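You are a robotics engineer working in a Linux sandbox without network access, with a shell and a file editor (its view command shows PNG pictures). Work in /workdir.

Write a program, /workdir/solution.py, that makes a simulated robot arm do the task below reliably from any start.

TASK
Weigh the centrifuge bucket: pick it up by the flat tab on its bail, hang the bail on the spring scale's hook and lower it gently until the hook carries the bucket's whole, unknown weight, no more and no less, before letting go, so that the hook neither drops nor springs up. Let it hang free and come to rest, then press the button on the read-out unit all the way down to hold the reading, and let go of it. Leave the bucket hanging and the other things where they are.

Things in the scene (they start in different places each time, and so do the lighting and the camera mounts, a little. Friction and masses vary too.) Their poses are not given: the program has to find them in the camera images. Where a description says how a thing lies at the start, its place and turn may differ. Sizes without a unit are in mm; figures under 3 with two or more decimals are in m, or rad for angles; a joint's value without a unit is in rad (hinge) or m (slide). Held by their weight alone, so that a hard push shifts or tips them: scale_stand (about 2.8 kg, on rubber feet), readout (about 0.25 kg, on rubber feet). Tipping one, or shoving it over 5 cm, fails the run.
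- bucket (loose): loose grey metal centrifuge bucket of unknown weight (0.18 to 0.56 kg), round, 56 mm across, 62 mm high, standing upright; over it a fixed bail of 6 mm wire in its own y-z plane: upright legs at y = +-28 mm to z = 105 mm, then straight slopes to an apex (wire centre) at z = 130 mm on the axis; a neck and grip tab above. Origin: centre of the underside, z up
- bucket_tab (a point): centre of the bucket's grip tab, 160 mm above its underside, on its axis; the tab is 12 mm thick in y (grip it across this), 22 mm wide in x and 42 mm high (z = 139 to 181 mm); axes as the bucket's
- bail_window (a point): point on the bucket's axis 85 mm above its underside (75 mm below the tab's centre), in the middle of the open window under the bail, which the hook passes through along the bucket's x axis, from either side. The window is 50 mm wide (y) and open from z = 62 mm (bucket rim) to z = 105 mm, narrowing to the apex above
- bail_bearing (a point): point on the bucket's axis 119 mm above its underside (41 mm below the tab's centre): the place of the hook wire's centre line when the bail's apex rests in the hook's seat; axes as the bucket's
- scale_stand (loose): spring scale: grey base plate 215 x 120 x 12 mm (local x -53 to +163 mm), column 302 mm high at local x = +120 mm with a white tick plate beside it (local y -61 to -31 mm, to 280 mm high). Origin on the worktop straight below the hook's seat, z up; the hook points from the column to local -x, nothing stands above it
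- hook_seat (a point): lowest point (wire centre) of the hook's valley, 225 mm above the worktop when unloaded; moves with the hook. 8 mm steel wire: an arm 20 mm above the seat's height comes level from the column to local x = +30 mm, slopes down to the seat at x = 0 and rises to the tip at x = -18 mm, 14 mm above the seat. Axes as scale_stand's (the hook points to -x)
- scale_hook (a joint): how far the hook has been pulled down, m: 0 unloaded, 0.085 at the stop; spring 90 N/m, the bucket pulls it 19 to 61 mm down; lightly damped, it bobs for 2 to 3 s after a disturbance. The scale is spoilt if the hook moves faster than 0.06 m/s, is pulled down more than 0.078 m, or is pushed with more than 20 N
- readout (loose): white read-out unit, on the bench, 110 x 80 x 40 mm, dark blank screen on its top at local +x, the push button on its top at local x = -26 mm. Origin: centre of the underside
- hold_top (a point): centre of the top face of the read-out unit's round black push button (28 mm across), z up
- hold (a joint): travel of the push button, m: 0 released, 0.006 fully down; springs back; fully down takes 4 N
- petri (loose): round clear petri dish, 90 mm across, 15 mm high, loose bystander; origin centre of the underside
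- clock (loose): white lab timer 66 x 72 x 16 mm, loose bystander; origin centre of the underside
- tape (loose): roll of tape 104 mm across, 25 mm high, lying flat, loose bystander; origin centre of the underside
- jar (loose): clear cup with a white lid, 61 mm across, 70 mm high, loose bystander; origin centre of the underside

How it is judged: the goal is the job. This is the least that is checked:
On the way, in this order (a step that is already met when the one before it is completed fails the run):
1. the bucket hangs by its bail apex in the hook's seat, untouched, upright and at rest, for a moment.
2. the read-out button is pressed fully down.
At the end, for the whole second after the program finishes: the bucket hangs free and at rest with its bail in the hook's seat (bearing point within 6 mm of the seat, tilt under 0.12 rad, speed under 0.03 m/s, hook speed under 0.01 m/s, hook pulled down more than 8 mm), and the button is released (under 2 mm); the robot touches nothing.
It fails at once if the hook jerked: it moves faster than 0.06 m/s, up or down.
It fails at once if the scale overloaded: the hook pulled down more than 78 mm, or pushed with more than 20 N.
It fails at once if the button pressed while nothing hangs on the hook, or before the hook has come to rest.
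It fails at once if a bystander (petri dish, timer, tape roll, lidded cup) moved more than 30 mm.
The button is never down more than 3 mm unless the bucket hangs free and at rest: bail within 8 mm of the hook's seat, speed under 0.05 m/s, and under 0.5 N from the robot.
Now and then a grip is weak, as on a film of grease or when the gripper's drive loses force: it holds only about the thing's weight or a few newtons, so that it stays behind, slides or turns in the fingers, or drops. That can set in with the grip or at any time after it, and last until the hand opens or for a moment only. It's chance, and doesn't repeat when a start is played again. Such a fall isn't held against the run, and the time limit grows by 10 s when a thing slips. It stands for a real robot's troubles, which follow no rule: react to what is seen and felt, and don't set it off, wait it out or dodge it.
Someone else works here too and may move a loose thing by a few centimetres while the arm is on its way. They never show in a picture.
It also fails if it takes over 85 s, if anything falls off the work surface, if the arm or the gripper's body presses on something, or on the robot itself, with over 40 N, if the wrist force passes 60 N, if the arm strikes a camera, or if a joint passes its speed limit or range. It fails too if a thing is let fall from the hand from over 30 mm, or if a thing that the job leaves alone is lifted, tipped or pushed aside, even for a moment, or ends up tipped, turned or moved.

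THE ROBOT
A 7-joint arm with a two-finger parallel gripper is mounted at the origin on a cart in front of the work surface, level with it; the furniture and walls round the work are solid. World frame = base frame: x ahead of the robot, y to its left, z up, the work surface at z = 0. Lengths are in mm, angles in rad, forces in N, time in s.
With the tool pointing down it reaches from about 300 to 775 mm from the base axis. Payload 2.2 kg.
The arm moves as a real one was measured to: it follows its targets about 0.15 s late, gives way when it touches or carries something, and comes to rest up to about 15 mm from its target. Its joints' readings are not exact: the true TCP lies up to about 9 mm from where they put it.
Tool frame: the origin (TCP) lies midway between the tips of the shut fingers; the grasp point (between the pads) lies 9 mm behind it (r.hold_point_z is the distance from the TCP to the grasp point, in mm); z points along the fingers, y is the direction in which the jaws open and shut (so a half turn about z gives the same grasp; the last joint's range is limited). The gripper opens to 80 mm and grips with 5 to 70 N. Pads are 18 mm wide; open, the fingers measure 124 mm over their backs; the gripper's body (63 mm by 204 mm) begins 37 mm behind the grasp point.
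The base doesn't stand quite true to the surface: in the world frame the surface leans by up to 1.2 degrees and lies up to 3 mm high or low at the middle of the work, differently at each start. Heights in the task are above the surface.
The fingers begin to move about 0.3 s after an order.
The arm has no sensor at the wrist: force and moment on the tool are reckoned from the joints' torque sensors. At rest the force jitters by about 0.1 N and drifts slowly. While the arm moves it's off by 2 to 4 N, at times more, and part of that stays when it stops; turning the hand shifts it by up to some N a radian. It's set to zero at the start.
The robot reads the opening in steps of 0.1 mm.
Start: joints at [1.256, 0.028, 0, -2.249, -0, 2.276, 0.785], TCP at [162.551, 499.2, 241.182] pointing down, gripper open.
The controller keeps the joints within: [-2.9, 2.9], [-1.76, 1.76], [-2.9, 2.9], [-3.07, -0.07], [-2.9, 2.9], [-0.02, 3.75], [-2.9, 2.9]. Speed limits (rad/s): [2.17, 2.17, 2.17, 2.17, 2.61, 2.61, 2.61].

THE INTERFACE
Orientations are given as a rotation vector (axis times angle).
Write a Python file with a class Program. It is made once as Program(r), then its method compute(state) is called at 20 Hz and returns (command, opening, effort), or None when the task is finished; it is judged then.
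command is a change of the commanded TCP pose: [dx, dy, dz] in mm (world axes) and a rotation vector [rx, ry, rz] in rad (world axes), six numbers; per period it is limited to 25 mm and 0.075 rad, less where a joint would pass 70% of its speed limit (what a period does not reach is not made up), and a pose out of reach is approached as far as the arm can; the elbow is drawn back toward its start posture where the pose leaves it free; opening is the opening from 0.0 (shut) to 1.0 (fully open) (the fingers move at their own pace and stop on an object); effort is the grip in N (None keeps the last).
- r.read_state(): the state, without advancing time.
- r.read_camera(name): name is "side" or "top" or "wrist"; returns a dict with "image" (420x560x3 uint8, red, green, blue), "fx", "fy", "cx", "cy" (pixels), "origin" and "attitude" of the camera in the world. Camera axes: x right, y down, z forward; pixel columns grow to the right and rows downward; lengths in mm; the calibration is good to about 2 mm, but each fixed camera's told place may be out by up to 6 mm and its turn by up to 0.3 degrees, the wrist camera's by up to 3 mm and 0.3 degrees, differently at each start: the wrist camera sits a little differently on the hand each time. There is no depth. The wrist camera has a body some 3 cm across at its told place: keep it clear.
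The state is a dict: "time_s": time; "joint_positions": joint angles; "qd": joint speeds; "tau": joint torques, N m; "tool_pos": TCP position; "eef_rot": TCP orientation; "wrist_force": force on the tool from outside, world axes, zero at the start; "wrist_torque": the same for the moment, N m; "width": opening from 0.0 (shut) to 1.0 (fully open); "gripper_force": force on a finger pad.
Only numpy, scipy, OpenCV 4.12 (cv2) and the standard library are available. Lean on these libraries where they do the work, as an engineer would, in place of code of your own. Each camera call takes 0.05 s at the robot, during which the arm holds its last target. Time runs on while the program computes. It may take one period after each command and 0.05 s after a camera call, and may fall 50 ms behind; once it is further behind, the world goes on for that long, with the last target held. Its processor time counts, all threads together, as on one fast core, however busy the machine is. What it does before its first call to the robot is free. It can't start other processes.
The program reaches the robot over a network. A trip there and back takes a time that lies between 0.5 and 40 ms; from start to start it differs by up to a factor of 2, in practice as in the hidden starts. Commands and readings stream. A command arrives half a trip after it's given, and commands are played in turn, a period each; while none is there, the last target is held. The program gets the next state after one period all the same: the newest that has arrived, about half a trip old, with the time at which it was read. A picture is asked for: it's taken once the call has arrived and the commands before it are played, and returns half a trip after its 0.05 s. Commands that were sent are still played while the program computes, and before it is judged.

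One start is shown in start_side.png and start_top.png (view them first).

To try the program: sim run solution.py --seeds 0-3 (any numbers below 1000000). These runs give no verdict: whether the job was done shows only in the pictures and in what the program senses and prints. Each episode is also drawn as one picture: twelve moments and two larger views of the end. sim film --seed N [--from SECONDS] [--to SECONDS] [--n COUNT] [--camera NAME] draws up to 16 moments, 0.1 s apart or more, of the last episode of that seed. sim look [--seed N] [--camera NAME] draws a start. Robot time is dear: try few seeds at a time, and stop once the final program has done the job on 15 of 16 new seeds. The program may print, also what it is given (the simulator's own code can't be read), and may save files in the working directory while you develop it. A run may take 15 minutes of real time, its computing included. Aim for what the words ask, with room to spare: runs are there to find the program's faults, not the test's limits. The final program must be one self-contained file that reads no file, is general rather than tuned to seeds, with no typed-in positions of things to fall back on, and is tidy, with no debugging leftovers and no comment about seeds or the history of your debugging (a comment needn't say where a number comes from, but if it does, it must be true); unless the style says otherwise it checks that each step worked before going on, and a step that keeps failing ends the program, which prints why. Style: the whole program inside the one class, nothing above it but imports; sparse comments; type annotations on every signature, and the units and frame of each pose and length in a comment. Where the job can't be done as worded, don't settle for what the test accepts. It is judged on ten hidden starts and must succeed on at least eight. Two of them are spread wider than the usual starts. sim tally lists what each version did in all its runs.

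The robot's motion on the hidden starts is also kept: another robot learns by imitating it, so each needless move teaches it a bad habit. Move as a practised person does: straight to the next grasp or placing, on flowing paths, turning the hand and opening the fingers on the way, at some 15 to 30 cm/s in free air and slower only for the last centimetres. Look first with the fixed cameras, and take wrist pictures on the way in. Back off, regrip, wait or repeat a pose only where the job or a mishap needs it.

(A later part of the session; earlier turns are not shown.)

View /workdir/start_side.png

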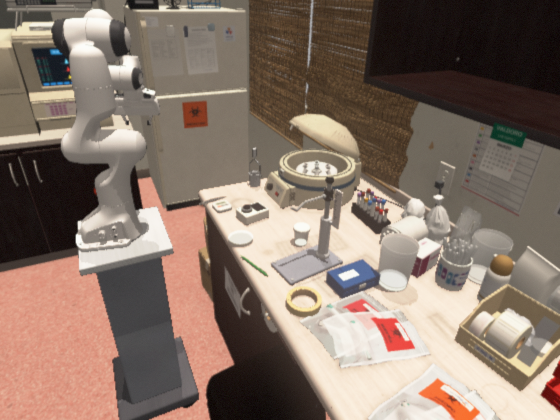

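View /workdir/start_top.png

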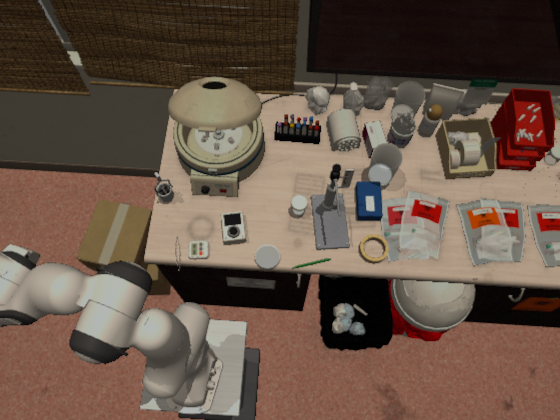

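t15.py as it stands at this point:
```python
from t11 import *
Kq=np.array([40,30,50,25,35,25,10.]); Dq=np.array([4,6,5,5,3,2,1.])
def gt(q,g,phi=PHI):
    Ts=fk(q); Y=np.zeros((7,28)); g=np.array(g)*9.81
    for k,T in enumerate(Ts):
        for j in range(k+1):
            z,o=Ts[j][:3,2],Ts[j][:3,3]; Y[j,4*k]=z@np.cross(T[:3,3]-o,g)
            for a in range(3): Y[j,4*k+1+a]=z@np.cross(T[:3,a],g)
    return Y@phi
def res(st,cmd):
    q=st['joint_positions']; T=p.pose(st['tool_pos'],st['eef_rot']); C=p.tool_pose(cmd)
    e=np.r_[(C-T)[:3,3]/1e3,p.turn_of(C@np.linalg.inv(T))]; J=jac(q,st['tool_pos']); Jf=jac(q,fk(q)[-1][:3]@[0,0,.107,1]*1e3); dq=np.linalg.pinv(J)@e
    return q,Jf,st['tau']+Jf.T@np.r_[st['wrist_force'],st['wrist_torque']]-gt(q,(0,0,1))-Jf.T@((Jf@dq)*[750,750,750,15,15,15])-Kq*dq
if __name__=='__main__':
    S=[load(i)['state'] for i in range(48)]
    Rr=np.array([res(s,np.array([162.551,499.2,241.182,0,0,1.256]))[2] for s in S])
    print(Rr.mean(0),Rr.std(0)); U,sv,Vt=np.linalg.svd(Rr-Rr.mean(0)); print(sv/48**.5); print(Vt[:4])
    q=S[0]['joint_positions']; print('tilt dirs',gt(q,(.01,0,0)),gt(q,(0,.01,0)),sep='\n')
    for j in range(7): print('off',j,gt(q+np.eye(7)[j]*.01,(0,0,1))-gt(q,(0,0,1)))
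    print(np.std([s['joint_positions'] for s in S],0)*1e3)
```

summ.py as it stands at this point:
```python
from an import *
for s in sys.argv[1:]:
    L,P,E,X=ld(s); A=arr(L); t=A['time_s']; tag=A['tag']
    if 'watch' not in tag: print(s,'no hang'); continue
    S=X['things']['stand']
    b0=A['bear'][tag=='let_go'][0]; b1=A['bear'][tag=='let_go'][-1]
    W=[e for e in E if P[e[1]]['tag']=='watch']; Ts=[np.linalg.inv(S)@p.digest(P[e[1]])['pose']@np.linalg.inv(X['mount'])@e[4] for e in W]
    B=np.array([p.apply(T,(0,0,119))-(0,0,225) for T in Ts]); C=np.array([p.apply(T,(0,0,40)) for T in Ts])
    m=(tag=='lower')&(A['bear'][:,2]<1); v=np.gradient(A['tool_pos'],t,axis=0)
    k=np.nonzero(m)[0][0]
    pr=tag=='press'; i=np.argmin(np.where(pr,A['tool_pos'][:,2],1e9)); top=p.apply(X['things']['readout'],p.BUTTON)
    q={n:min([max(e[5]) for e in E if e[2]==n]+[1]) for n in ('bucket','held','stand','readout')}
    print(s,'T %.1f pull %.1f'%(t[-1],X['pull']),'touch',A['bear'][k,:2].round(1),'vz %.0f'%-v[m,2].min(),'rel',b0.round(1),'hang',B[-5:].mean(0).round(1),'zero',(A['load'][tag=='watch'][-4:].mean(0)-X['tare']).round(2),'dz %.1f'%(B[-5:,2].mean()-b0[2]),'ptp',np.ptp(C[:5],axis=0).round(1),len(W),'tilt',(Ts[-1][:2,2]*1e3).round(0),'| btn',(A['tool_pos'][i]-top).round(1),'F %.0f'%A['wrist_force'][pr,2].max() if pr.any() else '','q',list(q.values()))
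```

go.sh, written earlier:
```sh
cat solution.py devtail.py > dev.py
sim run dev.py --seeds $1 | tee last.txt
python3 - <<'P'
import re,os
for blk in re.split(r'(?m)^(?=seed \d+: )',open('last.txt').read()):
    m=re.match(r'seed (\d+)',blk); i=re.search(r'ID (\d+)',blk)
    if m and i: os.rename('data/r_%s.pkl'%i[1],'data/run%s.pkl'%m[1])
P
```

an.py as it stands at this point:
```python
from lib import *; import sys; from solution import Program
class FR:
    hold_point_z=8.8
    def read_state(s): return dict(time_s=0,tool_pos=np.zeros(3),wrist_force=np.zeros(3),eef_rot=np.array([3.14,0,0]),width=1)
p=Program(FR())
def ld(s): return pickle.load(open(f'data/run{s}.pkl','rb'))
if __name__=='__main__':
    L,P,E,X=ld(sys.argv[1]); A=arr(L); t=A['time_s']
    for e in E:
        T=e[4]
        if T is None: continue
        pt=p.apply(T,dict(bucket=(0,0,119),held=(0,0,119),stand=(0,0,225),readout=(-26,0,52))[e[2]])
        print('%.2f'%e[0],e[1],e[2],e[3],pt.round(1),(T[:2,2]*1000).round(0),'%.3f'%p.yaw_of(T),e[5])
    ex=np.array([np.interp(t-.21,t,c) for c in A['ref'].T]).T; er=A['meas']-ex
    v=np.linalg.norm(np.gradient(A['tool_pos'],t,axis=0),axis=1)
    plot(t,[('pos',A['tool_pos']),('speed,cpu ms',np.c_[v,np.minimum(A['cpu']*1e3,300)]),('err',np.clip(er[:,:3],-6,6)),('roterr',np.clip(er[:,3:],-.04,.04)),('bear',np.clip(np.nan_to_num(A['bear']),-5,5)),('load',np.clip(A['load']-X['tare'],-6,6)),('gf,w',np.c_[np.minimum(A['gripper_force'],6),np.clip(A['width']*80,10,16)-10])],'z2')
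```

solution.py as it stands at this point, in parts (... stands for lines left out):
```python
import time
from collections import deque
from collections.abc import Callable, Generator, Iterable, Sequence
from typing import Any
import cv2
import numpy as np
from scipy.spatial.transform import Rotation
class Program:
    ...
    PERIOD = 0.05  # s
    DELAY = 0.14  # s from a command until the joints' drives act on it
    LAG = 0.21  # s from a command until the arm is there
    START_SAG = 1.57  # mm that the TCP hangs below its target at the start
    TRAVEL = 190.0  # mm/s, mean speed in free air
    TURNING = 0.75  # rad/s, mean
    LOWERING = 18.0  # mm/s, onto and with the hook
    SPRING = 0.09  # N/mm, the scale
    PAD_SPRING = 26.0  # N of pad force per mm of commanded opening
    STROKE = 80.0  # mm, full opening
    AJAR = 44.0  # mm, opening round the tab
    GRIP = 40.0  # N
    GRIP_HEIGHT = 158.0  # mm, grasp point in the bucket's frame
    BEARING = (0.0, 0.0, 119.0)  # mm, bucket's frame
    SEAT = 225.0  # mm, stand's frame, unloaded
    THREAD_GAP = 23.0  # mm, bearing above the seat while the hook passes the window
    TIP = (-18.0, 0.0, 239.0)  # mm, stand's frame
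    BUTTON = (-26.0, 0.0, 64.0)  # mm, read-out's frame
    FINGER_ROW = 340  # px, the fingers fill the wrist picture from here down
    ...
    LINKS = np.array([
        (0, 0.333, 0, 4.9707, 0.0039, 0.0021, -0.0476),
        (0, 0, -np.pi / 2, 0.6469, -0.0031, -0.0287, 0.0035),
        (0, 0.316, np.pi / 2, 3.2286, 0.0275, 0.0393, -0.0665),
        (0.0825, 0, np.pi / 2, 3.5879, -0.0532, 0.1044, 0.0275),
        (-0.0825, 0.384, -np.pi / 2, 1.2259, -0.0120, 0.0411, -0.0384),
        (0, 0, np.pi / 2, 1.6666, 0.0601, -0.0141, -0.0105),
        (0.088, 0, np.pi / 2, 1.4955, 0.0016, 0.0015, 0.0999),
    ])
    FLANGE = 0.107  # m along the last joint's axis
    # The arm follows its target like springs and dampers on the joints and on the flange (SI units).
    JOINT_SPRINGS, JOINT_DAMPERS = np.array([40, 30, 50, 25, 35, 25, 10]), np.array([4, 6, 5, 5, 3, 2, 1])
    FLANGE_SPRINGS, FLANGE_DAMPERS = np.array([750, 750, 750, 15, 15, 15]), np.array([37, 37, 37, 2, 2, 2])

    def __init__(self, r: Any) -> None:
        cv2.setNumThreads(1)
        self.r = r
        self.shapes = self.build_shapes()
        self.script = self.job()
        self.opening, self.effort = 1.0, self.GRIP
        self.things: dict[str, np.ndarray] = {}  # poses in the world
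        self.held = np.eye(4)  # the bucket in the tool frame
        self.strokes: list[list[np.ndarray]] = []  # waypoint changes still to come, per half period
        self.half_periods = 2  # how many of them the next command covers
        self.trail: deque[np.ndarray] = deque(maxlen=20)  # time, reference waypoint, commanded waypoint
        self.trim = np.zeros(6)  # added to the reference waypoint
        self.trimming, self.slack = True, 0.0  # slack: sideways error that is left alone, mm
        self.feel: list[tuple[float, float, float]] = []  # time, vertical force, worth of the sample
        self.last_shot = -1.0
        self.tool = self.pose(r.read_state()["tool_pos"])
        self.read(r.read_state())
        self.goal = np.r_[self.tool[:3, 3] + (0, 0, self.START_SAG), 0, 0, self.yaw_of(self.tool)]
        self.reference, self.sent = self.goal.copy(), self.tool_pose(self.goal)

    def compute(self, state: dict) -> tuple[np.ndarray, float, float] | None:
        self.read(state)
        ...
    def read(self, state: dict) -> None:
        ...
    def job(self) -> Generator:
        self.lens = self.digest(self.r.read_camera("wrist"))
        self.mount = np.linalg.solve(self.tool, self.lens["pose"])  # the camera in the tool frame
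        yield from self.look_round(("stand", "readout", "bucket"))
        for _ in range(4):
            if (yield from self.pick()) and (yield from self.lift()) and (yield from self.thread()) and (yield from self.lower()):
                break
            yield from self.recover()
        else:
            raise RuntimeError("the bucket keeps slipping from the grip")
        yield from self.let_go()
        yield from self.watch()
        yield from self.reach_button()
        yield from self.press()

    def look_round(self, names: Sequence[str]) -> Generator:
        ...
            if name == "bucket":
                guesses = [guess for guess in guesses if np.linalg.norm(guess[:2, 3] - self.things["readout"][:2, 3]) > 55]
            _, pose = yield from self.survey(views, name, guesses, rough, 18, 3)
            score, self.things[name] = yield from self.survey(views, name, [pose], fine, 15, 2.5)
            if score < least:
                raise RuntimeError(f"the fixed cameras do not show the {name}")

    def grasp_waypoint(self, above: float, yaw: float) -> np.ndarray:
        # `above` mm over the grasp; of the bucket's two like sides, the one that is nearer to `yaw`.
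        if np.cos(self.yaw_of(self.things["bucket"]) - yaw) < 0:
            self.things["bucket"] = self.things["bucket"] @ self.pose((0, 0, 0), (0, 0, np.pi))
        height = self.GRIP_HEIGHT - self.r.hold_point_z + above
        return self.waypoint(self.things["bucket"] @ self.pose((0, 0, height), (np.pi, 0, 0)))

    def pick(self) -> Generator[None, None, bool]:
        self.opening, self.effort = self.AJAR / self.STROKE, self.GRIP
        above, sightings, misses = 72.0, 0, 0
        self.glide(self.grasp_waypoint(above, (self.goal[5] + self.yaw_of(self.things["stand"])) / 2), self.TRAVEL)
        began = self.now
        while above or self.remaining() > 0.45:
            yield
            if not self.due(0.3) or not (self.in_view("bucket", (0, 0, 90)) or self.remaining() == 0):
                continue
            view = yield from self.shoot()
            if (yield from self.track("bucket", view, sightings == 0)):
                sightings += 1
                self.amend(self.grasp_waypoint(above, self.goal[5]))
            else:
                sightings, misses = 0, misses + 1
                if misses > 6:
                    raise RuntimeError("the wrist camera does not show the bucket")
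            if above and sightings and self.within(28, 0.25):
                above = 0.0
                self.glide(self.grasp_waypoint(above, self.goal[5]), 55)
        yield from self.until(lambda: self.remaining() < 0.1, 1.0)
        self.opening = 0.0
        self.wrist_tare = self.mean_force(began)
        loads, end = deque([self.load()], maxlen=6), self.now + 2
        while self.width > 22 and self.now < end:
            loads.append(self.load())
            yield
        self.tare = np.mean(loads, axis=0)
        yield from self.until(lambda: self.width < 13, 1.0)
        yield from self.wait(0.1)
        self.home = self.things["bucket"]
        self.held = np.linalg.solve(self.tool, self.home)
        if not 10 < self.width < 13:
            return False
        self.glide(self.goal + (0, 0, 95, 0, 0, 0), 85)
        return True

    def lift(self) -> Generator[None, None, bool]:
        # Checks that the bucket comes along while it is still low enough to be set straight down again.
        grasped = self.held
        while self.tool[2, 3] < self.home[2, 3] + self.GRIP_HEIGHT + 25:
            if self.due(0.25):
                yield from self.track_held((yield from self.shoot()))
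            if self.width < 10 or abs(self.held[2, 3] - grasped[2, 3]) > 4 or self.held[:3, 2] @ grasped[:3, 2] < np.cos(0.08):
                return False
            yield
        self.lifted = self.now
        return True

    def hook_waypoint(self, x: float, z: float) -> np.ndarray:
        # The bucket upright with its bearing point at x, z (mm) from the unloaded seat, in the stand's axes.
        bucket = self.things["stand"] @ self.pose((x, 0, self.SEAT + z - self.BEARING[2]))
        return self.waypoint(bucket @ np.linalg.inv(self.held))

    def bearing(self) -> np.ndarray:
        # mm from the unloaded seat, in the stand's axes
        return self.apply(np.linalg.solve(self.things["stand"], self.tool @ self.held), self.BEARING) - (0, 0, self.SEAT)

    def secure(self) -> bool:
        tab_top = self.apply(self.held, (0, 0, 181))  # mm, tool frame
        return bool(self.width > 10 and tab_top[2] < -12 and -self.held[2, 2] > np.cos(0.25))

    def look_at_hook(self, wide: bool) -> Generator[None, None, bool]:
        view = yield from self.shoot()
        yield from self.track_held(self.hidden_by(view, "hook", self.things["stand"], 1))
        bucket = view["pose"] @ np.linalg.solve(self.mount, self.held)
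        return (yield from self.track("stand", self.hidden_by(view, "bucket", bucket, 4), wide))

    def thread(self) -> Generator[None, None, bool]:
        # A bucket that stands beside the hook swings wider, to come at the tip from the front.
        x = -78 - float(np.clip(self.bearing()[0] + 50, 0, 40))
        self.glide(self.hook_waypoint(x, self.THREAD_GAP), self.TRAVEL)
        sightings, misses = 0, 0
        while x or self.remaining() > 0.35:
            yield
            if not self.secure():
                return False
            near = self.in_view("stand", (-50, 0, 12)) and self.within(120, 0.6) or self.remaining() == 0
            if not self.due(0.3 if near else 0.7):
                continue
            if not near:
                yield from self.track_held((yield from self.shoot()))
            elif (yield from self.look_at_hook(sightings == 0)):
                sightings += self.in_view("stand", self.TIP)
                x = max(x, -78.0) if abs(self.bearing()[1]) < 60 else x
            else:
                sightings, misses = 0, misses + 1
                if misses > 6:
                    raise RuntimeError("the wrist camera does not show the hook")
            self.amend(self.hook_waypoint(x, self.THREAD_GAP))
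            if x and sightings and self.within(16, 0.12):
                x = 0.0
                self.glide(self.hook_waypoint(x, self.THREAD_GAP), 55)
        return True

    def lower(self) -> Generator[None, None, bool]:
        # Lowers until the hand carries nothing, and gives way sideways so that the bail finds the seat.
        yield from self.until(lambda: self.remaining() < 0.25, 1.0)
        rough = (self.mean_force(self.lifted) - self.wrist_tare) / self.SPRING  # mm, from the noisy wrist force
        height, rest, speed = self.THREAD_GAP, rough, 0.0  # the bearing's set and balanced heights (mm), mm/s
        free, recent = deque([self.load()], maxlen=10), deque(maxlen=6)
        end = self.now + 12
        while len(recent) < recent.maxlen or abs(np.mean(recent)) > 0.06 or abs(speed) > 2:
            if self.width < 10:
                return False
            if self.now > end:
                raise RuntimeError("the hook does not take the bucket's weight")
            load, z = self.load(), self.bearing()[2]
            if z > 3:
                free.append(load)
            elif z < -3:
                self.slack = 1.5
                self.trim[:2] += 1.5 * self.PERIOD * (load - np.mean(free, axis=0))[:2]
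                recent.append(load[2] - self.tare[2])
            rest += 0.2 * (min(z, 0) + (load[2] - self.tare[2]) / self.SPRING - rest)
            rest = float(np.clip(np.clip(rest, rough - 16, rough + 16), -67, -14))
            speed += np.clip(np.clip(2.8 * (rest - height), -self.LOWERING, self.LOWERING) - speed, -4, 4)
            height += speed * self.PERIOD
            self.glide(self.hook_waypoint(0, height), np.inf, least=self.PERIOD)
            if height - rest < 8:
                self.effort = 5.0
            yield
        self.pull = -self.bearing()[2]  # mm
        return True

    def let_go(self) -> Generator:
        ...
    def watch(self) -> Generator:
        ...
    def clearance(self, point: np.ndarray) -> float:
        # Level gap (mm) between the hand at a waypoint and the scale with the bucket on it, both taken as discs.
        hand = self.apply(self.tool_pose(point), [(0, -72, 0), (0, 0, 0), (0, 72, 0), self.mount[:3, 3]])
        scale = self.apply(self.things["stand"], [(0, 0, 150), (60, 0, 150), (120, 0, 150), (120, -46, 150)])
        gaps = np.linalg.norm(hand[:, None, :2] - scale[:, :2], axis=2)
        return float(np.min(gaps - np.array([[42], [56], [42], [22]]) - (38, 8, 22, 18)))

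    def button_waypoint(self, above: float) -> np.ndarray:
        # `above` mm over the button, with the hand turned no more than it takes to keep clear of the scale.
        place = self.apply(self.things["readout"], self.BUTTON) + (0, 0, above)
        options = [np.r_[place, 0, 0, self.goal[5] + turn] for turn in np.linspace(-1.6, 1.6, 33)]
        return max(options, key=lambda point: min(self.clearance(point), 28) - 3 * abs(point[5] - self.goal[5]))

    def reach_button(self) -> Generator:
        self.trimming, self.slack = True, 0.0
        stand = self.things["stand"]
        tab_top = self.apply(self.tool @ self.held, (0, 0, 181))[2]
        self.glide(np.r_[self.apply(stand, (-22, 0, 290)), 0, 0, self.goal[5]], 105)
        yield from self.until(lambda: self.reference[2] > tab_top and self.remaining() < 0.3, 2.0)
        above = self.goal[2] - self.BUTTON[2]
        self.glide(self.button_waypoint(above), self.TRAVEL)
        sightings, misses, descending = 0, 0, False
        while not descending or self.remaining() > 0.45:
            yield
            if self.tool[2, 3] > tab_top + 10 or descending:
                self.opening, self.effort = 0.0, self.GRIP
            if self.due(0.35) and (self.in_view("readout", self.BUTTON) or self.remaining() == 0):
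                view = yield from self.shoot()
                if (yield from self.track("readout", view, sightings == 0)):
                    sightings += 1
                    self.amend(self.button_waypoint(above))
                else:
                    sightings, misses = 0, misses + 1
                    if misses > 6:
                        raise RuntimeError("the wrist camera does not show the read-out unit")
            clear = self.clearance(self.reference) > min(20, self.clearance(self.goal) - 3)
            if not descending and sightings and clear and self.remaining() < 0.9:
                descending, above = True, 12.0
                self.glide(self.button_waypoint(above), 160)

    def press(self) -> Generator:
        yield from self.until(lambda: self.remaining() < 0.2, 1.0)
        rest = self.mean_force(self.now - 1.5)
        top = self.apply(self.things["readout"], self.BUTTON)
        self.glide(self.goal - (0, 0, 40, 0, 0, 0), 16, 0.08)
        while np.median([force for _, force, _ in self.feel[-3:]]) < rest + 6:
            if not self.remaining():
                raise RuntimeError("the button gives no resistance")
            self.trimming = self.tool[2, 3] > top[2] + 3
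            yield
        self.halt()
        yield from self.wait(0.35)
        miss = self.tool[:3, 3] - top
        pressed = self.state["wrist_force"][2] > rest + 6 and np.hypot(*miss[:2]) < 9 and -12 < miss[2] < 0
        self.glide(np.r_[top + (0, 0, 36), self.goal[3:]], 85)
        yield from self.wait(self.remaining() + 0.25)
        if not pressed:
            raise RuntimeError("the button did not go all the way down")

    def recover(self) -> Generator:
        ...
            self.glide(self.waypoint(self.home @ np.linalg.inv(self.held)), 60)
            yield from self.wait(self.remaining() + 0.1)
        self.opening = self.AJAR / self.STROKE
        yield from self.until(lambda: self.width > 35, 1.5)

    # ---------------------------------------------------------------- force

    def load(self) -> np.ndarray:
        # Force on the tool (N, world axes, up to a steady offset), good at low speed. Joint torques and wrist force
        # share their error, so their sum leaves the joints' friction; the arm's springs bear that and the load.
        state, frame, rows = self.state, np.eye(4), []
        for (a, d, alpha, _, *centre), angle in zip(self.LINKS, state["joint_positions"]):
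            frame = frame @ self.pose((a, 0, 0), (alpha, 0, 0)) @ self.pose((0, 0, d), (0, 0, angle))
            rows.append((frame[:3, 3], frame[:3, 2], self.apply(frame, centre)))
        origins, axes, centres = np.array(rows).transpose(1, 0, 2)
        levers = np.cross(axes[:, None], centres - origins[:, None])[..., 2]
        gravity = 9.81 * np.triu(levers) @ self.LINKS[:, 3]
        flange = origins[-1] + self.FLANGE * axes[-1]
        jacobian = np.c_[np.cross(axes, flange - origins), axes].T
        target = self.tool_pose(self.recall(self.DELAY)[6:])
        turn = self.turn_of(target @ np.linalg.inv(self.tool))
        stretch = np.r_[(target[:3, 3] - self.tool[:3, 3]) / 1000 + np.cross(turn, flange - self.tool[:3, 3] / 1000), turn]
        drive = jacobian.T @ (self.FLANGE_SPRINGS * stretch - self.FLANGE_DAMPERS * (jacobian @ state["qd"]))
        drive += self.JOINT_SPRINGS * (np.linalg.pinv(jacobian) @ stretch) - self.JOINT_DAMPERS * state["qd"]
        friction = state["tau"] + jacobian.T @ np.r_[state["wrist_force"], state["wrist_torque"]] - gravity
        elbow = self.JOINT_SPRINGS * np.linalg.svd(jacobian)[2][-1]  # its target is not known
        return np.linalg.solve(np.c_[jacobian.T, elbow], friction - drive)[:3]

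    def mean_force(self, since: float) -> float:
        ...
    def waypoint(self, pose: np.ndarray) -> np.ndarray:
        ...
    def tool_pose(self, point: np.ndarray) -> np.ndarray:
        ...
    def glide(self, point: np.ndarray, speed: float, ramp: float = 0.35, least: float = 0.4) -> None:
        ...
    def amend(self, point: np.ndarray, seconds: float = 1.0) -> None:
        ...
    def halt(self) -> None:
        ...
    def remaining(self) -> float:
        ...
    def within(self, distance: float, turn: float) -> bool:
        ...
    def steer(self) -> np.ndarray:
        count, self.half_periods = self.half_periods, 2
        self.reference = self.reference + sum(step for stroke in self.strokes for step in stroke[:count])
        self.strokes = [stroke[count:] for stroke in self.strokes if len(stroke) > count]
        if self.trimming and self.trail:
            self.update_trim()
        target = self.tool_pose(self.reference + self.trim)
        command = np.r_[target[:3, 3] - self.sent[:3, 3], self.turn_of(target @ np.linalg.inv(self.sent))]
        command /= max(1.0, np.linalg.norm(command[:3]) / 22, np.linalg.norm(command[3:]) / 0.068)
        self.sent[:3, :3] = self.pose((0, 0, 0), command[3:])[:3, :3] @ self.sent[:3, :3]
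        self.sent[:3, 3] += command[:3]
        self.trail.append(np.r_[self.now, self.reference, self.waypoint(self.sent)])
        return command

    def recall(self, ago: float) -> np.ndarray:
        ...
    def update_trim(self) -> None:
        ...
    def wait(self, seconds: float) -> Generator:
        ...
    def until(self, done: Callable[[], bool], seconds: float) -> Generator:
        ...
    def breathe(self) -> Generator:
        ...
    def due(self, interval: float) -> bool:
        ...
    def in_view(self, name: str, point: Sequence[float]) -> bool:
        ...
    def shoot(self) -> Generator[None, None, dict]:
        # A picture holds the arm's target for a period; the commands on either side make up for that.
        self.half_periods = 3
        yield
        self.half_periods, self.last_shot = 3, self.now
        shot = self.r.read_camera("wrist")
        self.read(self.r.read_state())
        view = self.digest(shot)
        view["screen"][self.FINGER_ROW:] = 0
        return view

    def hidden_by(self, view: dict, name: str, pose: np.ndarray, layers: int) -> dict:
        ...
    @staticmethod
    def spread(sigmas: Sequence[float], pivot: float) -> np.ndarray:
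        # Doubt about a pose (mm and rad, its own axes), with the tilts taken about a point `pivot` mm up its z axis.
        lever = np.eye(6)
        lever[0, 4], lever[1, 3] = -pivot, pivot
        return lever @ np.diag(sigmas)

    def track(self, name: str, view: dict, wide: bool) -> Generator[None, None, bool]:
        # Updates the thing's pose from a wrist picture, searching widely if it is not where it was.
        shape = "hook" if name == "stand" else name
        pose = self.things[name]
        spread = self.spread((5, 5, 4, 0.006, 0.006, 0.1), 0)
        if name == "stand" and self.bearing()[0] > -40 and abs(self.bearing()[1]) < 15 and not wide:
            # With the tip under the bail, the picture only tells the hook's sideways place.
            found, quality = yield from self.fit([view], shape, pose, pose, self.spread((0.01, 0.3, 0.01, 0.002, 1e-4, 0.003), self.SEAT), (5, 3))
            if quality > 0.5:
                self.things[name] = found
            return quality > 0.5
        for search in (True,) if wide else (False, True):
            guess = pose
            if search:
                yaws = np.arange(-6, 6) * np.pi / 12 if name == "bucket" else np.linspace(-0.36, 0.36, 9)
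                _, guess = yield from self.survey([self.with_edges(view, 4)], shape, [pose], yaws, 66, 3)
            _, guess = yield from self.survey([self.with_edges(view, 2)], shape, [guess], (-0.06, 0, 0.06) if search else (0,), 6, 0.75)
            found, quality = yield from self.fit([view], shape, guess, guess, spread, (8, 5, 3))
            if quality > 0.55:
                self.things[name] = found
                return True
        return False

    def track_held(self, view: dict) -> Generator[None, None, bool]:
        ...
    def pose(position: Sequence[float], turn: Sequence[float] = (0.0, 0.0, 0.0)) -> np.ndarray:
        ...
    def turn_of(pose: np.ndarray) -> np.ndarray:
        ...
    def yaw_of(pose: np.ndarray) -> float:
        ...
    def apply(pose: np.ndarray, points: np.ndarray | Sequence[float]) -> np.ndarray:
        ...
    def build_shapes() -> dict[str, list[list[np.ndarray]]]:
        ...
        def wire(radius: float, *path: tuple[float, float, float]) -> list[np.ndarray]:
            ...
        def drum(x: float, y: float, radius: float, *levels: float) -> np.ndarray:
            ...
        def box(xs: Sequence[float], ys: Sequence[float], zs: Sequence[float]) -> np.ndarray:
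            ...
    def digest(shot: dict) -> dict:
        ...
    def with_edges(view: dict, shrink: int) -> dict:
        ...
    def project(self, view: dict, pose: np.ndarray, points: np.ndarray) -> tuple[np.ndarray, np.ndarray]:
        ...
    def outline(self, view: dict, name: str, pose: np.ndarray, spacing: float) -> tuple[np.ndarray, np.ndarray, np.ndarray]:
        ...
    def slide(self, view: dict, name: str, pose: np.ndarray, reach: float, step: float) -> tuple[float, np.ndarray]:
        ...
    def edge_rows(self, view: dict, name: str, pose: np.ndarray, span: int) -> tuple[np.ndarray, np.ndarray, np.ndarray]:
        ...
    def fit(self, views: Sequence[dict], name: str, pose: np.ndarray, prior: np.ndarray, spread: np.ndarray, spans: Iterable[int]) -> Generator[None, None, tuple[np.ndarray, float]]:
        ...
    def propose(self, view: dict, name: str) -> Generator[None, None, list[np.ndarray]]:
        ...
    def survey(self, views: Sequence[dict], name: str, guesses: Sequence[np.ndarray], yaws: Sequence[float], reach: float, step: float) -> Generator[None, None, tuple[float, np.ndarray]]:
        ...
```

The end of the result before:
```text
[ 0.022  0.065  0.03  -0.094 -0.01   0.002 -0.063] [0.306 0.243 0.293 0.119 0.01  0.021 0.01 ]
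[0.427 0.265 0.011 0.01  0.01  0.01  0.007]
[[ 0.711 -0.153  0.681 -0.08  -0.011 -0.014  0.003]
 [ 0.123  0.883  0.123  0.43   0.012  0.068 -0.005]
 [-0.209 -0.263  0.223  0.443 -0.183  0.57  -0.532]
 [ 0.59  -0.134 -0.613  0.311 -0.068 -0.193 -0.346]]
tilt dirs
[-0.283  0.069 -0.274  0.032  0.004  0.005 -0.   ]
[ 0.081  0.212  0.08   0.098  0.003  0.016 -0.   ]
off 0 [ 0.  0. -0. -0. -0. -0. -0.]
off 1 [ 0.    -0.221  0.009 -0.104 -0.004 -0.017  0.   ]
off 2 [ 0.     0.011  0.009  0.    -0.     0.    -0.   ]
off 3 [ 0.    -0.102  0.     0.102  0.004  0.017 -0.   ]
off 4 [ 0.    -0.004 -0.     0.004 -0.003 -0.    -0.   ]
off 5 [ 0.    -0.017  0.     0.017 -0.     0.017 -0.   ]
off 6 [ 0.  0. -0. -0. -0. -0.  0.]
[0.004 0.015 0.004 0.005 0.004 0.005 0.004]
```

```bash
cd /workdir; cat > t16.py <<'E'
from t15 import *
def rests(s):
    if s.startswith('exp'):
        L,P=pickle.load(open(f'data/{s}.pkl','rb')); A=arr(L); t=A['time_s']
        C=[p.waypoint(p.pose(c+OFF,(R.from_rotvec(r)*ROT).as_rotvec())) for c,r in zip(A['cmd'],A['cR'])]
        W=[(0,.9)]+([(a,a+.4) for a in (4.2,7.7,19,24.5,28.5,34,38,53,64)] if s=='exp1' else [])
        I=[np.nonzero((t>=a)&(t<b))[0] for a,b in W]
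    else:
        L,P,E,X=ld(s); A=arr(L); t=A['time_s']; C=A['ref']+A['trim']; C[0]=[162.551,499.2,241.182,0,0,1.256]
        k=np.nonzero((A['tag']=='pick')&(A['width']*80>22))[0][-4:]
        I=[[0],k,np.nonzero(A['tag']=='watch')[0][-5:-1]]
        if s in '01': C=C+np.r_[OFF,0,0,0]; C[0]=[162.551,499.2,241.182,0,0,1.256]; I.pop(1); C[1:,3:5]=0*C[1:,3:5]+C[1:,3:5]+(R.from_rotvec(A['eef_rot'][0])).apply(ROT.as_rotvec())[:2]
        C=np.array(C); C[1:]=C[np.maximum(np.arange(1,len(C))-3,1)]
    out=[]
    for i in I:
        r=[res(L[j],C[j]) for j in i]; out.append((r[0][0],r[0][1],np.mean([x[2] for x in r],0)))
    return out
names=['exp1']+sys.argv[1:]; D={s:rests(s) for s in names}
def go(reg):
    rows=[];rhs=[]; n=len(names); idx=[]
    for k,s in enumerate(names):
        for i,(q,J,r) in enumerate(D[s]):
            M=np.linalg.inv(np.c_[J.T,Kq*np.linalg.svd(J)[2][-1]]); Pm=np.eye(7) if i==0 else np.eye(7)-np.outer(Kq*np.linalg.svd(J)[2][-1],M[6])
            X=np.zeros((7,29+2*n)); X[:,:28]=gregr(q); X[6,28]=1; X[:,29+2*k]=gt(q,(1,0,0)); X[:,30+2*k]=gt(q,(0,1,0))
            rows.append(Pm@X); rhs.append(Pm@r); idx.append((s,i,M))
    A_=np.vstack(rows); b=np.concatenate(rhs); lam=np.r_[reg,1e-3,np.full(2*n,1e-3)]
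    x=np.linalg.solve(A_.T@A_+np.diag(lam**2),A_.T@b); print('rms',(b-A_@x).std(),'dphi',x[:28].reshape(7,4).round(3).tolist(),x[28])
    for k,s in enumerate(names):
        print(s,(x[29+2*k:31+2*k]*1e3).round(1),[(M@(r-X@x))[:3].round(2).tolist() for (s2,i,M),X,r in zip(idx,rows,rhs) if s2==s][:4])
go(np.full(28,1e3)); r=np.full(28,1e3); r[24:]=.1; go(r); go(np.tile([.3,1,1,1],7))
E
python3 t16.py 0 1 2 3 4 5 6 7
```

```text
rms 0.08208942806644162 dphi [[0.0, 0.0, 0.0, 0.0], [0.0, -0.0, 0.0, -0.0], [-0.0, -0.0, -0.0, -0.0], [-0.0, 0.0, -0.0, 0.0], [-0.0, 0.0, -0.0, -0.0], [-0.0, -0.0, 0.0, 0.0], [-0.0, -0.0, -0.0, -0.0]] -0.06091520213120494
exp1 [ -0.5 -11.9] [[-0.08, -0.31, -0.3], [-0.27, -0.16, -0.14], [-0.3, 0.1, -0.39], [-0.33, 0.05, -0.15]]
0 [ -0.3 -12.3] [[0.0, -0.06, -0.22], [-0.92, 0.51, -0.33]]
1 [16.2  2.4] [[-0.03, -0.22, -0.17], [-1.0, 0.55, -0.44]]
2 [ -3.1 -15.6] [[-0.02, -0.03, -0.23], [-1.11, -0.31, 0.32], [-0.26, 0.3, -0.1]]
3 [-19.5  -4.7] [[-0.1, -0.29, -0.2], [-0.45, -0.1, -0.02], [-0.17, 0.14, -0.14]]
4 [10.8  5.5] [[0.0, -0.38, -0.16], [-0.28, -0.06, -0.21], [-0.2, 0.1, -0.11]]
5 [  3.1 -17.8] [[-0.26, -0.23, -0.18], [0.64, -0.08, -0.52], [-0.41, 0.29, -0.17]]
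6 [15.1 -2.5] [[-0.1, -0.25, -0.18], [-0.35, 0.15, -0.13], [-0.29, 0.18, -0.15]]
7 [ -9.4 -14.1] [[-0.08, -0.34, -0.09], [-0.3, 0.1, -0.2], [-0.16, 0.04, -0.09]]
rms 0.05719134864378425 dphi [[0.0, 0.0, 0.0, 0.0], [0.0, 0.0, -0.0, 0.0], [0.0, 0.0, -0.0, 0.0], [0.0, 0.0, -0.0, 0.0], [0.0, 0.0, -0.0, -0.0], [0.0, -0.0, 0.0, 0.0], [-0.022, 0.0, -0.004, -0.062]] -0.06079049596661555
exp1 [ -2.6 -10.8] [[0.03, -0.38, -0.08], [-0.1, -0.19, 0.05], [-0.12, 0.06, -0.22], [-0.15, -0.07, 0.04]]
0 [ -1.2 -12.3] [[0.06, -0.05, -0.01], [-0.84, 0.5, -0.12]]
1 [15.5  2.2] [[0.02, -0.19, 0.04], [-0.94, 0.55, -0.23]]
2 [ -3.9 -15.9] [[0.03, 0.01, -0.03], [-1.04, -0.29, 0.51], [-0.2, 0.31, 0.1]]
3 [-20.2  -5.1] [[-0.05, -0.25, 0.0], [-0.39, -0.08, 0.17], [-0.12, 0.15, 0.07]]
4 [10.1  5.2] [[0.05, -0.35, 0.05], [-0.21, -0.03, -0.02], [-0.15, 0.11, 0.1]]
5 [  2.3 -17.8] [[-0.2, -0.21, 0.03], [0.72, -0.08, -0.32], [-0.35, 0.28, 0.03]]
6 [14.1 -2.6] [[-0.04, -0.23, 0.03], [-0.26, 0.14, 0.05], [-0.21, 0.17, 0.06]]
7 [-10.2 -14.3] [[-0.03, -0.3, 0.12], [-0.22, 0.11, -0.03], [-0.09, 0.04, 0.12]]
rms 0.047961495916266604 dphi [[0.0, 0.0, 0.0, 0.0], [0.0, -0.025, 0.002, 0.0], [-0.008, 0.034, -0.005, -0.002], [0.024, 0.054, 0.004, 0.005], [-0.008, -0.036, -0.003, 0.004], [-0.008, 0.001, 0.025, 0.003], [-0.008, -0.002, -0.006, -0.025]] -0.06232634238754654
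exp1 [ -0.5 -11.4] [[0.01, -0.02, -0.1], [-0.03, -0.14, 0.06], [0.01, 0.17, -0.16], [-0.04, -0.17, 0.01]]
0 [ -0.4 -11.4] [[0.1, 0.19, 0.0], [-0.57, 0.28, -0.17]]
1 [16.4  3.1] [[0.06, 0.06, 0.05], [-0.67, 0.36, -0.27]]
2 [ -3.  -14.9] [[0.06, 0.24, -0.02], [-0.85, -0.23, 0.59], [0.07, 0.09, 0.07]]
3 [-19.5  -4. ] [[-0.01, -0.02, 0.02], [-0.19, -0.01, 0.25], [0.16, -0.08, 0.03]]
4 [11.1  6. ] [[0.09, -0.09, 0.05], [-0.07, 0.03, 0.14], [0.1, -0.1, 0.06]]
5 [  3.  -16.7] [[-0.16, 0.01, 0.04], [0.91, -0.15, -0.24], [-0.08, 0.02, -0.0]]
6 [14.9 -1.7] [[0.01, 0.03, 0.03], [-0.13, 0.11, 0.22], [0.05, -0.06, 0.01]]
7 [ -9.3 -13.7] [[0.01, -0.03, 0.12], [-0.1, 0.08, 0.18], [0.18, -0.12, 0.07]]
```

```bash
cd /workdir; cat > ed.py <<'E'
import re
s=open('solution.py').read()
def rep(a,b):
    global s
    assert s.count(a)>=1,a
    s=s.replace(a,b)
def fn(name,new):
    global s
    a=s.index('    def %s('%name); m=re.search(r'\n\n    (def |@|# -----)',s[a:]); e=a+m.start() if m else len(s)-1
    s=s[:a]+new.strip('\n')+s[e:] if new.strip() else s[:a]+s[e+2:]
def done(): open('solution.py','w').write(s)
E
python3 - <<'E'
from ed import *
rep('1.4955, 0.0016','1.4820, 0.0016')
rep('''        self.reference, self.sent = self.goal.copy(), self.tool_pose(self.goal)
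''','''        self.reference, self.sent = self.goal.copy(), self.tool_pose(self.goal)
        self.trail.append(np.r_[self.now, self.goal, self.goal])
        self.find_vertical()
''')
rep("if self.trimming and self.trail:","if self.trimming:")
rep('''    def load(self) -> np.ndarray:
        # Force on the tool (N, world axes, up to a steady offset), good''','''    def find_vertical(self) -> None:
        # The base leans: the true vertical (world axes) is the one that leaves the idle hand free of sideways load.
        self.state = dict(self.state, qd=np.zeros(7))
        loads = []
        for self.vertical in np.array([(0, 0, 1.0), (1, 0, 1), (0, 1, 1)]):
            loads.append(self.load()[:2])
        self.vertical = np.r_[np.linalg.solve((loads[1:] - loads[0]).T, -loads[0]), 1.0]

    def load(self) -> np.ndarray:
        # Force on the tool (N, world axes), good''')
rep("centres - origins[:, None])[..., 2]","centres - origins[:, None]) @ self.vertical")
rep("load[2] - self.tare[2])\n            rest += 0.2 * (min(z, 0) + (load[2] - self.tare[2]) / self.SPRING","load[2])\n            rest += 0.2 * (min(z, 0) + load[2] / self.SPRING")
rep("self.slack = 1.5","self.slack = 3.5")
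fn('grasp_waypoint','''
    def approach(self, name: str, aim: Callable[[bool], np.ndarray], ready: Callable[[], bool], speed: float, tail: float) -> Generator[None, None, bool]:
        # Heads for aim(False), correcting it from wrist pictures, and once ready() runs on to aim(True) at `speed` mm/s.
        # Returns `tail` s before the end of that stroke, or False if the bucket slips on the way to the stand.
        landmark = {"bucket": (0, 0, 90), "stand": (-50, 0, 12), "readout": self.BUTTON}[name]  # mm, the thing's frame
        final, seen, misses = False, False, 0
        self.glide(aim(False), self.TRAVEL)
        while not final or self.remaining() > tail:
            yield
            near = self.in_view(name, landmark) and self.within(260 if name == "readout" or final else 130, 0.7) or not self.remaining()
            if name == "stand":
                if not self.secure():
                    return False
                near = near and not (final and self.bearing()[0] > -35)
                if not near and self.due(0.6):
                    yield from self.track_held(self.hidden_by((yield from self.shoot()), "hook", self.things["stand"], 1))
                    self.amend(aim(final))
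            if near and self.due(0.3):
                view = yield from self.shoot()
                if name == "stand":
                    yield from self.track_held(self.hidden_by(view, "hook", self.things["stand"], 1))
                    view = self.hidden_by(view, "bucket", view["pose"] @ np.linalg.solve(self.mount, self.held), 4)
                if not (seen and (yield from self.track(name, view, False))):
                    if final:
                        final = False
                        self.halt()
                    seen = yield from self.track(name, view, True)
                    misses += not seen
                    if misses > 6:
                        raise RuntimeError(f"the wrist camera does not show the {name}")
                self.amend(aim(final))
            if seen and not final and ready():
                final = True
                self.glide(aim(True), speed)
        return True

    def grasp_waypoint(self, final: bool) -> np.ndarray:
        # The grasp or, before it, a place above it. Of the bucket's two like sides, the one that turns the hand least.
        yaw = self.goal[5] if self.within(np.inf, 2) and self.strokes else (self.goal[5] + self.yaw_of(self.things["stand"])) / 2
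        if np.cos(self.yaw_of(self.things["bucket"]) - yaw) < 0:
            self.things["bucket"] = self.things["bucket"] @ self.pose((0, 0, 0), (0, 0, np.pi))
        grasp = self.things["bucket"] @ self.pose((0, 0, self.GRIP_HEIGHT - self.r.hold_point_z), (np.pi, 0, 0))
        _, across, along = self.apply(np.linalg.inv(grasp), self.goal[:3])
        above = 0 if final else np.clip(-along, 0, 72) if abs(across) < 25 else 72
        return self.waypoint(grasp @ self.pose((0, 0, -above)))
''')
rep('''        yaw = self.goal[5] if self.within(np.inf, 2) and self.strokes else (self.goal[5] + self.yaw_of(self.things["stand"])) / 2
        if np.cos(self.yaw_of(self.things["bucket"]) - yaw) < 0:
            self.things["bucket"] = self.things["bucket"] @ self.pose((0, 0, 0), (0, 0, np.pi))
''','')
rep(" Of the bucket's two like sides, the one that turns the hand least.","")
fn('pick','''
    def pick(self) -> Generator[None, None, bool]:
        # Of the bucket's two like sides, takes the one that turns the hand least on the way there and on to the hook.
        if np.cos(self.yaw_of(self.things["bucket"]) - (self.goal[5] + self.yaw_of(self.things["stand"])) / 2) < 0:
            self.things["bucket"] = self.things["bucket"] @ self.pose((0, 0, 0), (0, 0, np.pi))
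        self.opening, self.effort = 1.0, self.GRIP
        began = self.now
        yield from self.approach("bucket", self.grasp_waypoint, lambda: self.within(28, 0.25), 55, 0.4)
        self.opening = 0.0
        yield from self.until(lambda: self.width < 25, 2.0)
        self.tare = self.mean_force(began)
        yield from self.until(lambda: self.width < 13, 1.0)
        yield from self.wait(0.1)
        self.home = self.things["bucket"]
        self.held = np.linalg.solve(self.tool, self.home)
        return bool(10 < self.width < 13)
''')
rep("self.wrist_tare","self.tare")
fn('lift','''
    def lift(self) -> Generator[None, None, bool]:
        # Checks that the bucket comes along while it is still low enough to be set straight down again.
        grasped, seen = self.held, False
        self.glide(self.goal + (0, 0, 95, 0, 0, 0), 85)
        while self.tool[2, 3] < self.home[2, 3] + self.GRIP_HEIGHT + 25:
            if self.due(0.25):
                seen = yield from self.track_held((yield from self.shoot()))
            if self.width < 10 or abs(self.held[2, 3] - grasped[2, 3]) > 4 or self.held[:3, 2] @ grasped[:3, 2] < np.cos(0.1):
                return False
            yield
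        self.lifted = self.now
        return seen
''')
fn('look_at_hook','')
fn('thread','''
    def thread(self) -> Generator[None, None, bool]:
        def aim(final: bool) -> np.ndarray:
            # A bucket that comes from beside the hook swings wider, to meet the tip from the front.
            x, y, _ = self.bearing()
            return self.hook_waypoint(0 if final else -78 - (np.clip(x + 50, 0, 40) if abs(y) > 60 else 0), self.THREAD_GAP)

        def ready() -> bool:
            return self.sees_tip and self.within(16, 0.12)

        return (yield from self.approach("stand", aim, ready, 55, 0.25))
''')
rep("        yield from self.until(lambda: self.remaining() < 0.25, 1.0)\n        rough","        rough")
rep("return self.sees_tip and self.within(16, 0.12)",'return self.in_view("stand", self.TIP, self.last_view) and self.within(16, 0.12)')
fn('in_view','''
    def in_view(self, name: str, point: Sequence[float], view: dict | None = None) -> bool:
        # point: mm in the thing's frame; without a view, as the wrist camera stands now
        (u, v), _ = self.project(view or dict(self.last_view, pose=self.tool @ self.mount), self.things[name], point)
        return bool(30 < u < 530 and 15 < v < self.FINGER_ROW - 10)
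''')
rep('''        self.lens = self.digest(self.r.read_camera("wrist"))
        self.mount = np.linalg.solve(self.tool, self.lens["pose"])''','''        self.last_view = self.digest(self.r.read_camera("wrist"))
        self.mount = np.linalg.solve(self.tool, self.last_view["pose"])''')
rep('''        view = self.digest(shot)
        view["screen"][self.FINGER_ROW:] = 0
        return view''','''        self.last_view = self.digest(shot)
        self.last_view["screen"][self.FINGER_ROW:] = 0
        return self.last_view''')
fn('button_waypoint','''
    def button_waypoint(self, final: bool) -> np.ndarray:
        # Over the button, with the hand turned no more than it takes to keep clear of the scale.
        x, y, z = self.apply(self.things["readout"], self.BUTTON)
        z = z + 12 if final else max(self.goal[2], z + 25)
        options = [np.array([x, y, z, 0, 0, self.goal[5] + turn]) for turn in np.linspace(-1.6, 1.6, 33)]
        return max(options, key=lambda point: min(self.clearance(point), 28) - 3 * abs(point[5] - self.goal[5]))
''')
fn('reach_button','''
    def reach_button(self) -> Generator:
        def ready() -> bool:
            return self.remaining() < 0.9 and self.clearance(self.reference) > min(20, self.clearance(self.goal) - 3)

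        self.trimming, self.slack = True, 0.0
        tab_top = self.apply(self.tool @ self.held, (0, 0, 181))[2]
        self.glide(np.r_[self.apply(self.things["stand"], (-30, 0, 295)), 0, 0, self.goal[5]], 110)
        yield from self.until(lambda: self.reference[2] > tab_top and self.remaining() < 0.3, 2.0)
        self.opening, self.effort = 0.0, self.GRIP
        yield from self.approach("readout", self.button_waypoint, ready, 160, 0.2)
''')
rep("        yield from self.until(lambda: self.remaining() < 0.2, 1.0)\n        rest","        rest")
fn('track','''
    def track(self, name: str, view: dict, wide: bool) -> Generator[None, None, bool]:
        # Updates the thing's pose from a wrist picture, searching near its last place or for some cm round it.
        shape, guess = "hook" if name == "stand" else name, self.things[name]
        if wide:
            yaws = np.arange(-6, 6) * np.pi / 12 if name == "bucket" else np.linspace(-0.36, 0.36, 9)
            _, guess = yield from self.survey([self.with_edges(view, 4)], shape, [guess], yaws, 66, 3)
        _, guess = yield from self.survey([self.with_edges(view, 2)], shape, [guess], (-0.06, 0, 0.06) if wide else (0,), 6, 0.75)
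        found, quality = yield from self.fit([view], shape, guess, guess, self.spread((5, 5, 4, 0.006, 0.006, 0.1), 0), (8, 5, 3))
        if quality > 0.55:
            self.things[name] = found
        return quality > 0.55
''')
done()
E
sed -i "s/-X\['tare'\]//" an.py summ.py
python3 - <<'E'
s=open('an.py').read()
s=s.replace("wrist_force=np.zeros(3),","wrist_force=np.zeros(3),wrist_torque=np.zeros(3),tau=np.zeros(7),joint_positions=np.array([1.2,0,0,-2,0,2,.7]),")
open('an.py','w').write(s)
E
bash go.sh 8-17 | grep -v drawn; python3 summ.py $(seq 8 17)
```

```text
seed 8: ran (27.44 s, 0.36 s of it while the program computed)
  peaks (forces smoothed over 0.04 s; joint_speed as a share of its limit): {'wrist_N': 14.98, 'joint_speed': 0.3}; upsets: ['bucket was moved 16 mm at 4.2 s']
  printed:
    ID 127390578 look_round@0.0 pick@0.0 lift@5.6 thread@6.4 lower@10.1 let_go@14.8 watch@18.0 reach_button@18.6 press@22.9 pull 43.53170887344851
seed 9: ran (26.64 s, 0.37 s of it while the program computed)
  peaks (forces smoothed over 0.04 s; joint_speed as a share of its limit): {'wrist_N': 16.11, 'joint_speed': 0.37}; upsets: ['bucket was moved 22 mm at 4.2 s']
  printed:
    ID 129736944 look_round@0.0 pick@0.0 lift@5.8 thread@6.6 lower@9.8 let_go@14.8 watch@17.6 reach_button@18.2 press@22.4 pull 46.95576670086149
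seed 10: ran (23.41 s, 0.33 s of it while the program computed)
  peaks (forces smoothed over 0.04 s; joint_speed as a share of its limit): {'wrist_N': 10.45, 'joint_speed': 0.32}
  printed:
    ID 126906676 look_round@0.0 pick@0.0 lift@5.3 thread@6.1 lower@10.0 let_go@13.9 watch@16.1 reach_button@16.7 press@19.3 pull 29.2432453676077
seed 11: ran (23.29 s, 0.38 s of it while the program computed)
  peaks (forces smoothed over 0.04 s; joint_speed as a share of its limit): {'wrist_N': 4.08, 'joint_speed': 0.34}
  printed:
    Stopped: the bucket leans on a finger
    ID 128085163 look_round@0.0 pick@0.0 lift@5.8 thread@6.6 lower@9.9 let_go@14.5 pull 24.45815070710279
seed 12: ran (25.98 s, 0.41 s of it while the program computed)
  peaks (forces smoothed over 0.04 s; joint_speed as a share of its limit): {'wrist_N': 12.3, 'joint_speed': 0.36}
  printed:
    ID 128715418 look_round@0.0 pick@0.0 lift@5.4 thread@6.2 lower@10.3 let_go@15.2 watch@18.5 reach_button@19.1 press@21.7 pull 46.6271972943062
seed 13: ran (28.44 s, 0.35 s of it while the program computed)
  peaks (forces smoothed over 0.04 s; joint_speed as a share of its limit): {'wrist_N': 16.77, 'joint_speed': 0.39}; upsets: ['bucket was moved 32 mm at 3.7 s']
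  printed:
    ID 130543490 look_round@0.0 pick@0.0 lift@6.8 thread@7.7 lower@10.7 let_go@15.2 watch@20.1 reach_button@20.7 press@24.1 pull 27.964726309634443
seed 14: ran (25.46 s, 0.39 s of it while the program computed)
  peaks (forces smoothed over 0.04 s; joint_speed as a share of its limit): {'wrist_N': 15.16, 'joint_speed': 0.34}
  printed:
    ID 126324718 look_round@0.0 pick@0.0 lift@5.5 thread@6.3 lower@10.1 let_go@13.5 watch@16.4 reach_button@16.9 press@20.9 pull 23.510716415938134
seed 15: ran (24.44 s, 0.39 s of it while the program computed)
  peaks (forces smoothed over 0.04 s; joint_speed as a share of its limit): {'wrist_N': 17.53, 'joint_speed': 0.35}
  printed:
    ID 131229945 look_round@0.0 pick@0.0 lift@6.2 thread@7.1 lower@10.1 let_go@14.2 watch@16.8 reach_button@17.4 press@20.5 pull 32.179471164455606
seed 16: ran (38.07 s, 0.46 s of it while the program computed)
  peaks (forces smoothed over 0.04 s; joint_speed as a share of its limit): {'wrist_N': 9.59, 'joint_speed': 0.64}; upsets: ['bucket was moved 20 mm at 2.7 s']
  printed:
    ID 128549784 look_round@0.0 pick@0.0 lift@12.6 recover@13.5 pick@14.3 lift@16.7 thread@17.5 lower@21.8 let_go@27.6 watch@30.3 reach_button@30.9 press@33.8 pull 61.24715426247204
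seed 17: ran (24.72 s, 0.35 s of it while the program computed)
  peaks (forces smoothed over 0.04 s; joint_speed as a share of its limit): {'wrist_N': 15.58, 'joint_speed': 0.37}
  printed:
    ID 131575577 look_round@0.0 pick@0.0 lift@5.9 thread@6.7 lower@9.2 let_go@13.3 watch@16.3 reach_button@16.9 press@20.4 pull 33.245949885419975
10 run
8 T 26.1 pull 43.5 touch [-1.4  1.2] vz 21 rel [  1.3   1.8 -43.5] hang [  1.4   1.8 -43.5] zero [-0.51  0.36  0.  ] dz 0.1 ptp [0.3 0.2 0.1] 5 tilt [11. -0.] | btn [-2.4 -1.2 -7.3] F 15 q [0.23, 0.86, 0.75, 0.63]
9 T 25.3 pull 47.0 touch [-0.5  1.5] vz 20 rel [  1.2   2.1 -47. ] hang [  1.4   2.2 -46.8] zero [-0.43  0.22  0.11] dz 0.2 ptp [0.4 0.3 0.2] 5 tilt [9. 0.] | btn [-1.4 -0.4 -6.8] F 14 q [0.24, 0.88, 0.86, 0.67]
10 T 22.1 pull 29.2 touch [-1.1  0.4] vz 23 rel [  0.7   1.7 -29.2] hang [  1.    1.6 -29.4] zero [-0.41  0.34  0.04] dz -0.1 ptp [0.2 0.3 0.2] 5 tilt [12.  1.] | btn [-0.7 -0.1 -5. ] F 10 q [0.89, 0.85, 0.81, 0.81]
11 no hang
12 T 24.7 pull 46.6 touch [-2.3  0.7] vz 21 rel [ -3.1   1.7 -46.6] hang [ -3.    1.8 -46. ] zero [-0.44  0.25  0.  ] dz 0.6 ptp [0.3 0.1 0.4] 5 tilt [-15.  -3.] | btn [ 0.2 -0.2 -8.7] F 12 q [0.85, 0.84, 0.71, 0.7]
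13 T 27.1 pull 28.0 touch [-0.9  1.2] vz 20 rel [  1.9   1.9 -28. ] hang [  1.9   1.6 -28.3] zero [-0.47  0.21 -0.17] dz -0.3 ptp [0.7 0.2 0. ] 5 tilt [10.  2.] | btn [-2.3 -0.7 -8.5] F 17 q [0.81, 0.87, 0.71, 0.84]
14 T 24.1 pull 23.5 touch [-1.7  1. ] vz 19 rel [  0.7   2.  -23.5] hang [  1.    2.1 -23.8] zero [-0.48  0.24 -0.01] dz -0.3 ptp [0.7 0.3 0.1] 5 tilt [ 6. -6.] | btn [-2.6 -1.4 -7.7] F 16 q [0.89, 0.88, 0.73, 0.75]
15 T 23.1 pull 32.2 touch [-1.7  1.5] vz 20 rel [ -0.    1.6 -32.2] hang [ -0.    1.8 -32.6] zero [-0.43  0.3   0.02] dz -0.4 ptp [0.5 0.4 0.5] 5 tilt [ 6. -4.] | btn [ 2.2 -0.1 -4.4] F 18 q [0.51, 0.87, 0.73, 0.63]
16 T 36.8 pull 61.2 touch [-1.   1.2] vz 21 rel [  1.8   2.8 -61.2] hang [  1.9   3.  -49.6] zero [-2.51 -0.07 -0.99] dz 11.6 ptp [0.1 0.1 0.6] 5 tilt [ 6. -4.] | btn [-1.8  0.7 -8.5] F 10 q [0.51, 0.46, 0.74, 0.77]
17 T 23.4 pull 33.2 touch [-0.4  0.7] vz 24 rel [  1.4   2.5 -33.2] hang [  1.5   2.5 -33.7] zero [-0.43  0.31  0.07] dz -0.5 ptp [0.4 0.3 0.3] 5 tilt [11. -1.] | btn [-2.7 -0.4 -8.7] F 17 q [0.88, 0.86, 0.73, 0.7]
```

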